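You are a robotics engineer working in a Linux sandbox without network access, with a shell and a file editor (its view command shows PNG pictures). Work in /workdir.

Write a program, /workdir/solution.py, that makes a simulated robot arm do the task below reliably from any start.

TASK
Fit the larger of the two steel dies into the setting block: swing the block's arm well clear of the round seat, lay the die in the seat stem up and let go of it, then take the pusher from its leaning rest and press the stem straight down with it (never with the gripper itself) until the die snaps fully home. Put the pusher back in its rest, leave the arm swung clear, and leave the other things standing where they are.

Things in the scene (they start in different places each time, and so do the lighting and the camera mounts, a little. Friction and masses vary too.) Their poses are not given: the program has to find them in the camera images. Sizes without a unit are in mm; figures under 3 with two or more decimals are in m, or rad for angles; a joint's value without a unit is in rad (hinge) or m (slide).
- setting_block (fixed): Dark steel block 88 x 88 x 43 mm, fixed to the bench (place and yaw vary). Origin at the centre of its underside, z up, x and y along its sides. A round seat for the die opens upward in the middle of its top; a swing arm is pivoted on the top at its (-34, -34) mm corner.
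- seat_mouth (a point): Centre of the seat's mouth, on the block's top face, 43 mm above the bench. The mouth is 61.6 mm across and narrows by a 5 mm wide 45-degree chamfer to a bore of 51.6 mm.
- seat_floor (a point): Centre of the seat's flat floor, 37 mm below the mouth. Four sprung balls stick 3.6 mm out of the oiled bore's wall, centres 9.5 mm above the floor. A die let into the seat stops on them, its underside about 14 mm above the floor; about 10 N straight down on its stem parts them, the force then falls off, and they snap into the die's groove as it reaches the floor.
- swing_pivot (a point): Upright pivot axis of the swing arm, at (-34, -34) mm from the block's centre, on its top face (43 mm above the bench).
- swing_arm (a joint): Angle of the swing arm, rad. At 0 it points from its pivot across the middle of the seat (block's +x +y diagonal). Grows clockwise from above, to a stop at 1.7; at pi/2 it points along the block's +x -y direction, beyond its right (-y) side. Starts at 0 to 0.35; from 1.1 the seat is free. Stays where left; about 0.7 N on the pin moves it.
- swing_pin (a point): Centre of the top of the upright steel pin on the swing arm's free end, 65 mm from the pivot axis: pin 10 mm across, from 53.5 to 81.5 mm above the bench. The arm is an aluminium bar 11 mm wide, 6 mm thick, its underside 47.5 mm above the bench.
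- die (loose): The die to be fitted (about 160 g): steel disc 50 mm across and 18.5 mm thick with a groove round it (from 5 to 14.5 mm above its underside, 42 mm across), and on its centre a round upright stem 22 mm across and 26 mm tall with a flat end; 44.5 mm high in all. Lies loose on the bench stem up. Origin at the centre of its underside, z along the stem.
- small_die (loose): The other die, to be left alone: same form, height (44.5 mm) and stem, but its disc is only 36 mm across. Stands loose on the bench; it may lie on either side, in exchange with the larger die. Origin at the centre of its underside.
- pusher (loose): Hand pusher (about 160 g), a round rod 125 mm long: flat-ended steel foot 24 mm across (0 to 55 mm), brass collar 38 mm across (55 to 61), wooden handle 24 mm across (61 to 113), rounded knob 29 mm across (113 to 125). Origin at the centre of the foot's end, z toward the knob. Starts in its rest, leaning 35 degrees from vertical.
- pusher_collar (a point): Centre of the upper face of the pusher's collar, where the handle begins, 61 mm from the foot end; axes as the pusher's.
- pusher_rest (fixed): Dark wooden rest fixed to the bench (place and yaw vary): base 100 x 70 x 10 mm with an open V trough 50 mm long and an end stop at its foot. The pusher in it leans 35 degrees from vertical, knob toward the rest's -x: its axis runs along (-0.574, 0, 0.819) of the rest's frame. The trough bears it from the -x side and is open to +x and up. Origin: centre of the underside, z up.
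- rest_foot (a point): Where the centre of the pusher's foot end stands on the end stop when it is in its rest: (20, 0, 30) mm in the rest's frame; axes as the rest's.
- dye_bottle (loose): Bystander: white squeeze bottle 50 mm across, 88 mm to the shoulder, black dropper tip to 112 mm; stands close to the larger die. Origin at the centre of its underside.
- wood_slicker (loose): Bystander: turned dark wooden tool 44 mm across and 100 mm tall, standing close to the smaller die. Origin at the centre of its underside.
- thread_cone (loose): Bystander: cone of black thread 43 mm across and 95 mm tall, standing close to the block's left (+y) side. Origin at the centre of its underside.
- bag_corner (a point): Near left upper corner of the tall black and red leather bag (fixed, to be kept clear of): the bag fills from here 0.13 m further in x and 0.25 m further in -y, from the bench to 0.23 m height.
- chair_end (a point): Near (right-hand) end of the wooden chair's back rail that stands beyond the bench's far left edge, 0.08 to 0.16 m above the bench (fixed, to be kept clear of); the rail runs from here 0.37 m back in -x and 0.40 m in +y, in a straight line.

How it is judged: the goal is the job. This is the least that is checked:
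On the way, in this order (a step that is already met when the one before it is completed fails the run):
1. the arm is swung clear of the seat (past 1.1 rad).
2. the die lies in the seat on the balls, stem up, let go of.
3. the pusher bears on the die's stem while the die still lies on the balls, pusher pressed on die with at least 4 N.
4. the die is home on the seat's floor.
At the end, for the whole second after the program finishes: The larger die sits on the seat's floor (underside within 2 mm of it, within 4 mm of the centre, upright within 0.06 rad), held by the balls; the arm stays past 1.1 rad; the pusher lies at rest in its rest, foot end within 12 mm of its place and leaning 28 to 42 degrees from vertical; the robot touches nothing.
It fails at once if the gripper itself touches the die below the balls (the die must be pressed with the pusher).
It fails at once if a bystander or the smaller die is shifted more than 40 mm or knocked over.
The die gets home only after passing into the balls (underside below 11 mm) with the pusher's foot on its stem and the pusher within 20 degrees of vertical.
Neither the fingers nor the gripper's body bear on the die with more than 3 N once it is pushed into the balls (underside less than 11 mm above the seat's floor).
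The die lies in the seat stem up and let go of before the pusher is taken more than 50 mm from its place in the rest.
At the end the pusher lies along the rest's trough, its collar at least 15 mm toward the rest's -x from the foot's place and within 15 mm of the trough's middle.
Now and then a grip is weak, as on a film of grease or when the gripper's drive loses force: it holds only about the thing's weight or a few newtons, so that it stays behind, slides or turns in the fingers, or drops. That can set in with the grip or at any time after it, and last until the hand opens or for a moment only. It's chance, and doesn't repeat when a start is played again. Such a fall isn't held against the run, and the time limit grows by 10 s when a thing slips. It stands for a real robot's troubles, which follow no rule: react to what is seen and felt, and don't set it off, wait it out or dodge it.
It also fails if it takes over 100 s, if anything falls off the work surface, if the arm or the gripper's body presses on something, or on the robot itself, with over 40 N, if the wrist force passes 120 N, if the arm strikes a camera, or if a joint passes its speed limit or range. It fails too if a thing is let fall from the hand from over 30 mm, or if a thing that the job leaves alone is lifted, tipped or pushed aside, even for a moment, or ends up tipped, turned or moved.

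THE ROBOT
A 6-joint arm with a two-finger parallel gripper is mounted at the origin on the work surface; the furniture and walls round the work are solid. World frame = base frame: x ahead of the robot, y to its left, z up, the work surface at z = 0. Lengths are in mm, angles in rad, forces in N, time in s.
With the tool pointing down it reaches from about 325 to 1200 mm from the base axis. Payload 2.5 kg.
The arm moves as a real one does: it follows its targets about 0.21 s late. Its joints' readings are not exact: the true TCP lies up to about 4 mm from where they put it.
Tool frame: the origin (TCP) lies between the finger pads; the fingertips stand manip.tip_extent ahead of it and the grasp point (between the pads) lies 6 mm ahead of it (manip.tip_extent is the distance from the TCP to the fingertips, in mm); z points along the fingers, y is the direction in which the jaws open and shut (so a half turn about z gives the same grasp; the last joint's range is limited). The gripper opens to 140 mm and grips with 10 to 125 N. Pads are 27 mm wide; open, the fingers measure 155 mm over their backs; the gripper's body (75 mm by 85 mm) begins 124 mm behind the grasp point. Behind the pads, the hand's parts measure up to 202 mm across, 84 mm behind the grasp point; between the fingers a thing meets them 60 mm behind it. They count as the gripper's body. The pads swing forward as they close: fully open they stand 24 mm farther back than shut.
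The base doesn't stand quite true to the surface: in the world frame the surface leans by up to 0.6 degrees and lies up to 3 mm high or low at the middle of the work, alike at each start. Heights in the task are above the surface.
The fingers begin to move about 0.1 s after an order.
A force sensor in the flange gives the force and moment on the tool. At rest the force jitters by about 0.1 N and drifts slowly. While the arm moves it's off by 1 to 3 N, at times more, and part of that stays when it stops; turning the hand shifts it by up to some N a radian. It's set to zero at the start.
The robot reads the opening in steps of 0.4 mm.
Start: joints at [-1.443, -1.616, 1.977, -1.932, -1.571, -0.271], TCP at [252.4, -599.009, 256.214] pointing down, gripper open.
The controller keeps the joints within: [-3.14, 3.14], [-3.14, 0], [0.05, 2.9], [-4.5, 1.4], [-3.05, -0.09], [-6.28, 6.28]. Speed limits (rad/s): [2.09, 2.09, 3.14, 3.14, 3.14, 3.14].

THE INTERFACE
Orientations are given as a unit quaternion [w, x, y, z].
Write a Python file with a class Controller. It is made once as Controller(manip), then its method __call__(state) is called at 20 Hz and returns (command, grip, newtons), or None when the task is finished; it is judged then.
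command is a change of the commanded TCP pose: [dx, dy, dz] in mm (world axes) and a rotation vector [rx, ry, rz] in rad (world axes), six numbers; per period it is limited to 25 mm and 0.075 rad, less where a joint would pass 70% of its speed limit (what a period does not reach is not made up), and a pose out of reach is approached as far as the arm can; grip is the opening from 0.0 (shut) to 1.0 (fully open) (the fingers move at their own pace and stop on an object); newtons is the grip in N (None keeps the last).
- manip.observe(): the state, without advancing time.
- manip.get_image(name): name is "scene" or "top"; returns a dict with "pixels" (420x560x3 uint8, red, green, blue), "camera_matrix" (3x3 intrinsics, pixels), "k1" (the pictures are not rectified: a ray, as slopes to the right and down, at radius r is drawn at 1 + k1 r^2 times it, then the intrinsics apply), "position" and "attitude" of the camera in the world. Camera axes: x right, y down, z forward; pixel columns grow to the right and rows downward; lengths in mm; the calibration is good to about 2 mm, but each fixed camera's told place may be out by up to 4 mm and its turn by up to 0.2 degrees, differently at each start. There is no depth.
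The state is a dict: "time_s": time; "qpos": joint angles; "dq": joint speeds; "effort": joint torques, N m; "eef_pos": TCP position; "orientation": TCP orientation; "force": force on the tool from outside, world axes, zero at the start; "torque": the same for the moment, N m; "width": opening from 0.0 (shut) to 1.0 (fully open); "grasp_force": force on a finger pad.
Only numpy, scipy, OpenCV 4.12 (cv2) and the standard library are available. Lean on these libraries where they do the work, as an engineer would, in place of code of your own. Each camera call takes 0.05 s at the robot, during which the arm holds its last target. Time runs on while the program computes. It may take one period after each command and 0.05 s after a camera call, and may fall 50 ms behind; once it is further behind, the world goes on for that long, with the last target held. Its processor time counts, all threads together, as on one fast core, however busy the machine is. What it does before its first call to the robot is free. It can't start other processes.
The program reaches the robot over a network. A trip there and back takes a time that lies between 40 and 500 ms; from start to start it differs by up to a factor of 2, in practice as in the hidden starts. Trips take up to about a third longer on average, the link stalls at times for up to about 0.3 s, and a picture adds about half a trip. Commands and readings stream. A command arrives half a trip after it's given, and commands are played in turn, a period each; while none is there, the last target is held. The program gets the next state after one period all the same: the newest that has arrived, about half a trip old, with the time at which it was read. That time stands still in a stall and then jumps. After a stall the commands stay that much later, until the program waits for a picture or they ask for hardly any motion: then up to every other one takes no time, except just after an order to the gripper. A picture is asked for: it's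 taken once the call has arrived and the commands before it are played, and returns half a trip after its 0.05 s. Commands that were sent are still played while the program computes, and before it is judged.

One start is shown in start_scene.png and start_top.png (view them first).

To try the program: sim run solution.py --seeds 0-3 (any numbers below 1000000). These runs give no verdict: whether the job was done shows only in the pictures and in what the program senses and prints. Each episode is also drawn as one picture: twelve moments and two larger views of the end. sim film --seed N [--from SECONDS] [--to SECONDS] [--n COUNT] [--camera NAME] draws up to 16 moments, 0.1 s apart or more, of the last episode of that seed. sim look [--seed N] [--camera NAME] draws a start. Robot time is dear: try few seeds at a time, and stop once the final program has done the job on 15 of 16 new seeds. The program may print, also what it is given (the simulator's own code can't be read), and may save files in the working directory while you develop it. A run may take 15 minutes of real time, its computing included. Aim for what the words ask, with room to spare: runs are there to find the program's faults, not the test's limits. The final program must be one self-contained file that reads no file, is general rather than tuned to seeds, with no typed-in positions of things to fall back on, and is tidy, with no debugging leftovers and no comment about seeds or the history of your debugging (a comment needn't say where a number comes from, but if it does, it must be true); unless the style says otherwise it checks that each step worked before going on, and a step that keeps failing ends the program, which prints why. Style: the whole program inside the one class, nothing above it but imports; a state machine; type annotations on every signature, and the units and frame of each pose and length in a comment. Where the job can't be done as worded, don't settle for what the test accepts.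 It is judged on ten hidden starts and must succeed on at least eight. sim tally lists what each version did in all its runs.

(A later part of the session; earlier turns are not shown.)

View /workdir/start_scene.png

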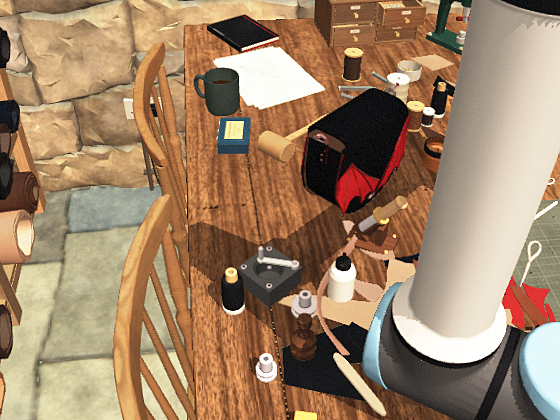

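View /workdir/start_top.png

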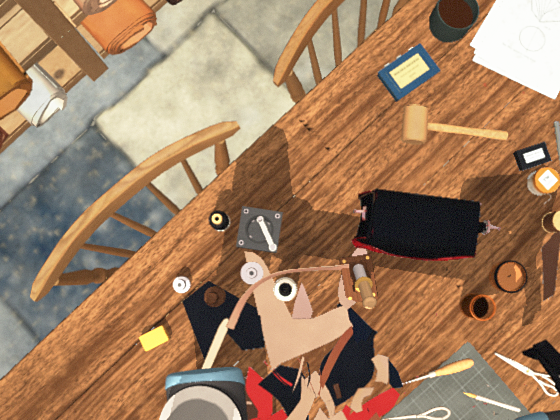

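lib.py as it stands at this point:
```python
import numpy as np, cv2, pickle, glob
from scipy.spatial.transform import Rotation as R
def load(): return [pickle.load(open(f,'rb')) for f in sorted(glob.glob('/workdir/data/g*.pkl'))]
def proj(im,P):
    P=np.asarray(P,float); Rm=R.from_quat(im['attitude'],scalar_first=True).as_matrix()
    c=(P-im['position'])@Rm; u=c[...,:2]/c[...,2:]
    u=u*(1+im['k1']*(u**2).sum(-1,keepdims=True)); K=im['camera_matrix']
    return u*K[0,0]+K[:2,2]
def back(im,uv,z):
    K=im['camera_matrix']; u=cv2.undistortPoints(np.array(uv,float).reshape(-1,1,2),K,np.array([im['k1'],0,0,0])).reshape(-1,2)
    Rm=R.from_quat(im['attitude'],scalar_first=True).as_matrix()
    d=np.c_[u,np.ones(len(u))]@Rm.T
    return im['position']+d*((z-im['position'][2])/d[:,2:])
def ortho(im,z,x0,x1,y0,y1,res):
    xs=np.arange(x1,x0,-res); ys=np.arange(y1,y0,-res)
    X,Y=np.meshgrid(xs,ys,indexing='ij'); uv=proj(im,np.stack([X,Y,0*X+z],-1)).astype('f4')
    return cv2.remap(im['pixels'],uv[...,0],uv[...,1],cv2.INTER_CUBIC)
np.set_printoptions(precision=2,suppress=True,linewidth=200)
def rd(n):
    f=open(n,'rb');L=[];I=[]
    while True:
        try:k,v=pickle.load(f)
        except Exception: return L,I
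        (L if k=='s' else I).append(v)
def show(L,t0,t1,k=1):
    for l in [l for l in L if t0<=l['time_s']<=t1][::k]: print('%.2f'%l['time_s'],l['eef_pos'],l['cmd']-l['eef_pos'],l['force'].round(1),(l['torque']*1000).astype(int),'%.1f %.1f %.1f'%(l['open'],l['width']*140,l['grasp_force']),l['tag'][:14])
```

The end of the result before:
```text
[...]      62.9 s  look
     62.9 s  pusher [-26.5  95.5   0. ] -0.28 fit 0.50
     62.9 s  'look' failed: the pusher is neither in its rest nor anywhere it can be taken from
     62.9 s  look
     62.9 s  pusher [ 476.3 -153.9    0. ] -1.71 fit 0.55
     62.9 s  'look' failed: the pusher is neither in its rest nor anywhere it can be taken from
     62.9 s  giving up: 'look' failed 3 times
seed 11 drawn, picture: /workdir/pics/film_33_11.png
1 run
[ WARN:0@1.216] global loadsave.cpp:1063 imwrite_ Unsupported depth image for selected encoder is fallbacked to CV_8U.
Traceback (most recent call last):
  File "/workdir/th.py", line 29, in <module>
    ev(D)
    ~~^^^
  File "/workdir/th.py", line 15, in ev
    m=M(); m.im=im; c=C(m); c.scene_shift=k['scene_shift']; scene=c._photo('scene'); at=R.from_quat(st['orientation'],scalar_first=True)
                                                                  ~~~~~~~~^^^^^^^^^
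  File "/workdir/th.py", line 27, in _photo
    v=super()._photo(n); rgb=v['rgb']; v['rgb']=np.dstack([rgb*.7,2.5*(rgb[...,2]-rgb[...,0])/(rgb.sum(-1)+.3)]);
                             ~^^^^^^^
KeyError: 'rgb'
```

```bash
cd /workdir; python3 -c "
from lib import *
T=[];S=[]
for n in ('1799218738_1966','1799218852_1986','1799219001_2007'):
  L,I=rd('logs/'+n+'.pkl'); im=[i for i in I if i[0]=='top'][-1][2]
  T.append(cv2.resize(im['pixels'][130:350,180:420,::-1],None,fx=2.6,fy=2.6,interpolation=cv2.INTER_CUBIC))
  im=[i for i in I if i[0]=='scene'][-1][2]
  S.append(cv2.resize(im['pixels'][160:380,200:440,::-1],None,fx=2.6,fy=2.6,interpolation=cv2.INTER_CUBIC))
cv2.imwrite('t.png',np.vstack([np.hstack(T),np.hstack(S)]))
show(L,36.5,38.2,2)
L,I=rd('logs/1799218852_1986.pkl'); show(L,23.2,25,2); show(L,62.8,64.8,3)
"
```

View /workdir/t.png

```text
36.50 [ 381.95 -281.84  109.83] [ 0.04 -0.04 -0.19] [2.9 1.7 0.4] [-13   1   4] 38.0 46.7 0.0 take pusher
36.60 [ 381.96 -281.85  109.71] [ 0.03 -0.03 -0.07] [2.7 1.8 0.6] [-7  1  0] 34.0 42.6 0.0 take pusher
36.70 [ 381.96 -281.85  109.65] [ 0.03 -0.03 -0.01] [3.  1.9 0.7] [-20  11   0] 30.0 38.8 0.0 take pusher
36.80 [ 381.96 -281.87  109.64] [ 0.03 -0.02 -0.  ] [3.3 1.6 0.5] [-18   2   2] 26.0 34.6 0.0 take pusher
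36.89 [ 381.95 -281.85  109.62] [ 0.04 -0.03  0.01] [3.3 1.6 0.3] [-13  11  -4] 22.0 31.2 0.0 take pusher
36.99 [ 381.96 -281.85  109.61] [ 0.04 -0.04  0.03] [3.2 1.6 0.6] [-9  1 -2] 0.0 27.4 0.0 take pusher
37.10 [ 381.97 -281.88  109.63] [ 0.03 -0.01  0.01] [1.3 2.3 4.8] [220 650  20] 0.0 22.8 14.4 take pusher
37.20 [ 381.98 -282.03  109.87] [ 0.01  0.14 -0.23] [-0.2  4.7  8.8] [1046 1283   91] 0.0 20.5 58.9 take pusher
37.30 [ 382.05 -281.89  109.75] [-0.05  0.    0.59] [4.2 2.8 1.6] [ 400 -280    9] 0.0 20.1 55.9 take pusher
37.40 [ 381.96 -281.79  109.58] [ 0.03 -0.09  5.46] [3.7 2.2 0.2] [  96 -104   -1] 0.0 23.2 7.5 take pusher
37.50 [ 381.92 -281.77  109.73] [ 0.07 -0.12 12.41] [ 3.4  2.  -0.3] [ 32 -26   9] 0.0 23.6 6.4 take pusher
37.60 [ 381.9  -281.75  111.29] [ 0.1  -0.14 17.94] [ 3.6  2.2 -0.4] [-15  -8  15] 0.0 23.6 6.1 take pusher
37.70 [ 381.85 -281.69  115.16] [ 0.14 -0.2  18.78] [ 3.2  2.1 -3.3] [ 1 34  4] 0.0 19.4 62.5 take pusher
37.80 [ 381.88 -281.75  120.84] [ 0.11 -0.14 13.8 ] [ 4.   1.7 -1.7] [-22  22  -7] 0.0 19.4 62.5 take pusher
37.90 [ 381.94 -281.83  126.73] [ 0.05 -0.06  7.91] [ 3.   1.8 -0.9] [-18  18   4] 0.0 19.4 62.5 take pusher
38.00 [ 381.98 -281.9   130.93] [0.01 0.01 3.71] [ 3.   2.1 -1.2] [-18  10   1] 0.0 19.4 62.5 take pusher
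38.10 [ 381.97 -281.84  133.  ] [ 0.02 -0.05  1.64] [ 2.9  2.2 -1.6] [-13  16   4] 0.0 19.4 62.5 take pusher
38.20 [ 381.91 -281.79  133.87] [-0.25 -0.17  1.77] [ 3.3  1.8 -1.8] [ 2 19 -1] 0.0 19.4 62.5 in hand [ 2.7 
23.23 [417.85 105.45  49.29] [ 0.02  0.   -0.01] [-0.9 -1.8 -0.1] [ 21 -19  60] 0.0 26.2 0.0 robot frame mi
23.33 [417.87 105.46  49.31] [ 0.01 -0.01 -0.03] [-0.6 -1.9  0.1] [ 17 -23  57] 0.0 22.0 0.0 robot frame mi
23.43 [418.15 105.41  49.53] [-0.28  0.04 -0.25] [-1.8 -1.6  3.7] [117 239  54] 0.0 19.4 39.4 robot frame mi
23.53 [418.15 105.41  49.53] [-0.28  0.05 -0.25] [-1.6 -1.3  4.4] [101 158  64] 0.0 19.4 39.4 robot frame mi
23.63 [418.13 105.43  49.52] [-0.26  0.02  2.1 ] [-1.3 -1.3  4.5] [106 168  58] 0.0 19.4 39.4 robot frame mi
23.73 [418.14 105.42  49.52] [-0.26  0.03  7.26] [-0.9 -1.2  3.8] [ 86 116  55] 0.0 19.4 39.4 robot frame mi
23.82 [417.85 105.44  49.67] [ 0.02  0.01 12.27] [-0.8 -1.8 -2.2] [19  0 64] 0.0 19.0 39.0 robot frame mi
23.93 [417.65 105.48  51.38] [ 0.22 -0.03 12.9 ] [-0.3 -1.3 -2.1] [ 21 -12  54] 0.0 19.0 39.0 robot frame mi
24.03 [417.71 105.47  55.36] [ 0.16 -0.02  8.92] [-0.1 -1.6 -1.5] [  9 -31  60] 0.0 19.0 39.0 robot frame mi
24.12 [417.79 105.47  59.08] [ 0.08 -0.02  5.2 ] [ 0.  -1.3 -2. ] [ 60 -41  52] 0.0 19.8 31.0 robot frame mi
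24.23 [417.86 105.45  62.06] [0.01 0.01 2.22] [-0.2 -1.1 -1.8] [24 -7 41] 0.0 18.6 44.9 robot frame mi
24.33 [417.82 105.47  63.31] [ 0.06 -0.02  0.97] [ 0.1 -1.9 -1.8] [ 22 -13  66] 0.0 18.6 44.7 robot frame mi
24.43 [417.78 105.45  63.83] [ 0.09 -0.    0.46] [-0.2 -1.  -1.5] [  9 -16  50] 0.0 18.6 44.7 robot frame mi
24.53 [417.77 105.46  64.06] [ 0.11 -0.01 -0.98] [ 0.1 -1.3 -1.5] [ 11 -18  53] 0.0 18.6 44.7 robot frame mi
24.63 [417.77 105.46  64.15] [ 0.1  -0.01 -2.27] [-0.4 -1.5 -1.7] [ 24 -17  47] 0.0 18.6 44.7 robot frame mi
24.73 [417.78 105.47  63.92] [ 0.09 -0.02 -3.  ] [ 0.3 -1.3 -1.5] [ 19 -23  39] 0.0 18.6 44.7 robot frame mi
24.83 [417.77 105.47  63.21] [ 0.1  -0.02 -3.  ] [-0.  -1.7 -1.1] [11 -7 40] 0.0 18.6 44.7 robot frame mi
24.93 [417.76 105.46  62.33] [ 0.11 -0.01 -3.  ] [ 0.1 -1.1 -1.2] [ 14 -24  51] 0.0 18.6 44.7 robot frame mi
62.83 [ 596.41 -112.5   142.81] [-0.44  0.25  1.49] [-0.4 -0.3 27.6] [ -250  4413 -1004] 0.0 20.5 60.5 met the stem 6
62.98 [ 596.64 -112.6   142.75] [-0.67  0.35 12.58] [-0.9  0.6 32.5] [ -456  5707 -1242] 0.0 20.5 61.1 met the stem 6
63.12 [ 596.05 -112.28  143.6 ] [-0.08  0.02 19.6 ] [ 1.5 -4.5  0.8] [  744 -1190    18] 0.0 34.6 0.0 met the stem 6
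63.28 [ 595.9  -112.26  151.66] [ 0.07  0.   21.97] [ 1.3 -4.1  1.2] [  731 -1143    31] 0.0 39.9 0.0 return pusher
63.42 [ 596.04 -112.27  159.45] [-0.07  0.02 36.2 ] [ 1.3 -4.4  0.9] [  739 -1160    19] 0.0 39.9 0.0 return pusher
63.57 [ 595.86 -112.23  168.53] [ 0.11 -0.03 46.83] [ 2.5 -5.1  0.5] [  756 -1200    23] 0.0 39.9 0.0 return pusher
63.73 [ 596.03 -112.27  186.69] [-1.12 -0.07 33.67] [ 1.7 -4.   0.9] [  732 -1163    14] 0.0 39.9 0.0 return pusher
63.88 [ 596.25 -112.31  205.55] [-15.9   -1.4   15.05] [ 0.7 -4.   1.8] [  690 -1114    14] 0.0 39.9 0.0 return pusher
64.03 [ 594.87 -112.46  215.98] [-41.96  -5.5    4.92] [ 2.7 -4.9  2.2] [  733 -1207    51] 0.0 39.9 0.0 return pusher
64.18 [ 584.   -113.6   219.46] [-65.45 -13.5    1.49] [ 4.2 -3.6  1.2] [  737 -1233    66] 0.0 39.9 0.0 return pusher
64.33 [ 563.36 -116.97  220.8 ] [-80.48 -25.82  -0.33] [ 3.1 -2.9  0.8] [  707 -1152    43] 0.0 39.9 0.0 return pusher
64.47 [ 533.1  -124.65  221.61] [-82.63 -40.93  -2.29] [ 3.4 -3.1  0.5] [ 668 -988   37] 0.0 39.9 0.0 return pusher
64.62 [ 499.03 -138.02  221.69] [-74.72 -56.44  -4.2 ] [ 1.4 -3.8  2.1] [ 591 -806   45] 0.0 23.9 0.0 return pusher
64.78 [ 464.23 -159.01  220.65] [-39.92 -35.45   6.84] [ 2.2 -4.6  0.2] [ 511 -599   63] 0.0 0.0 0.0 look
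```

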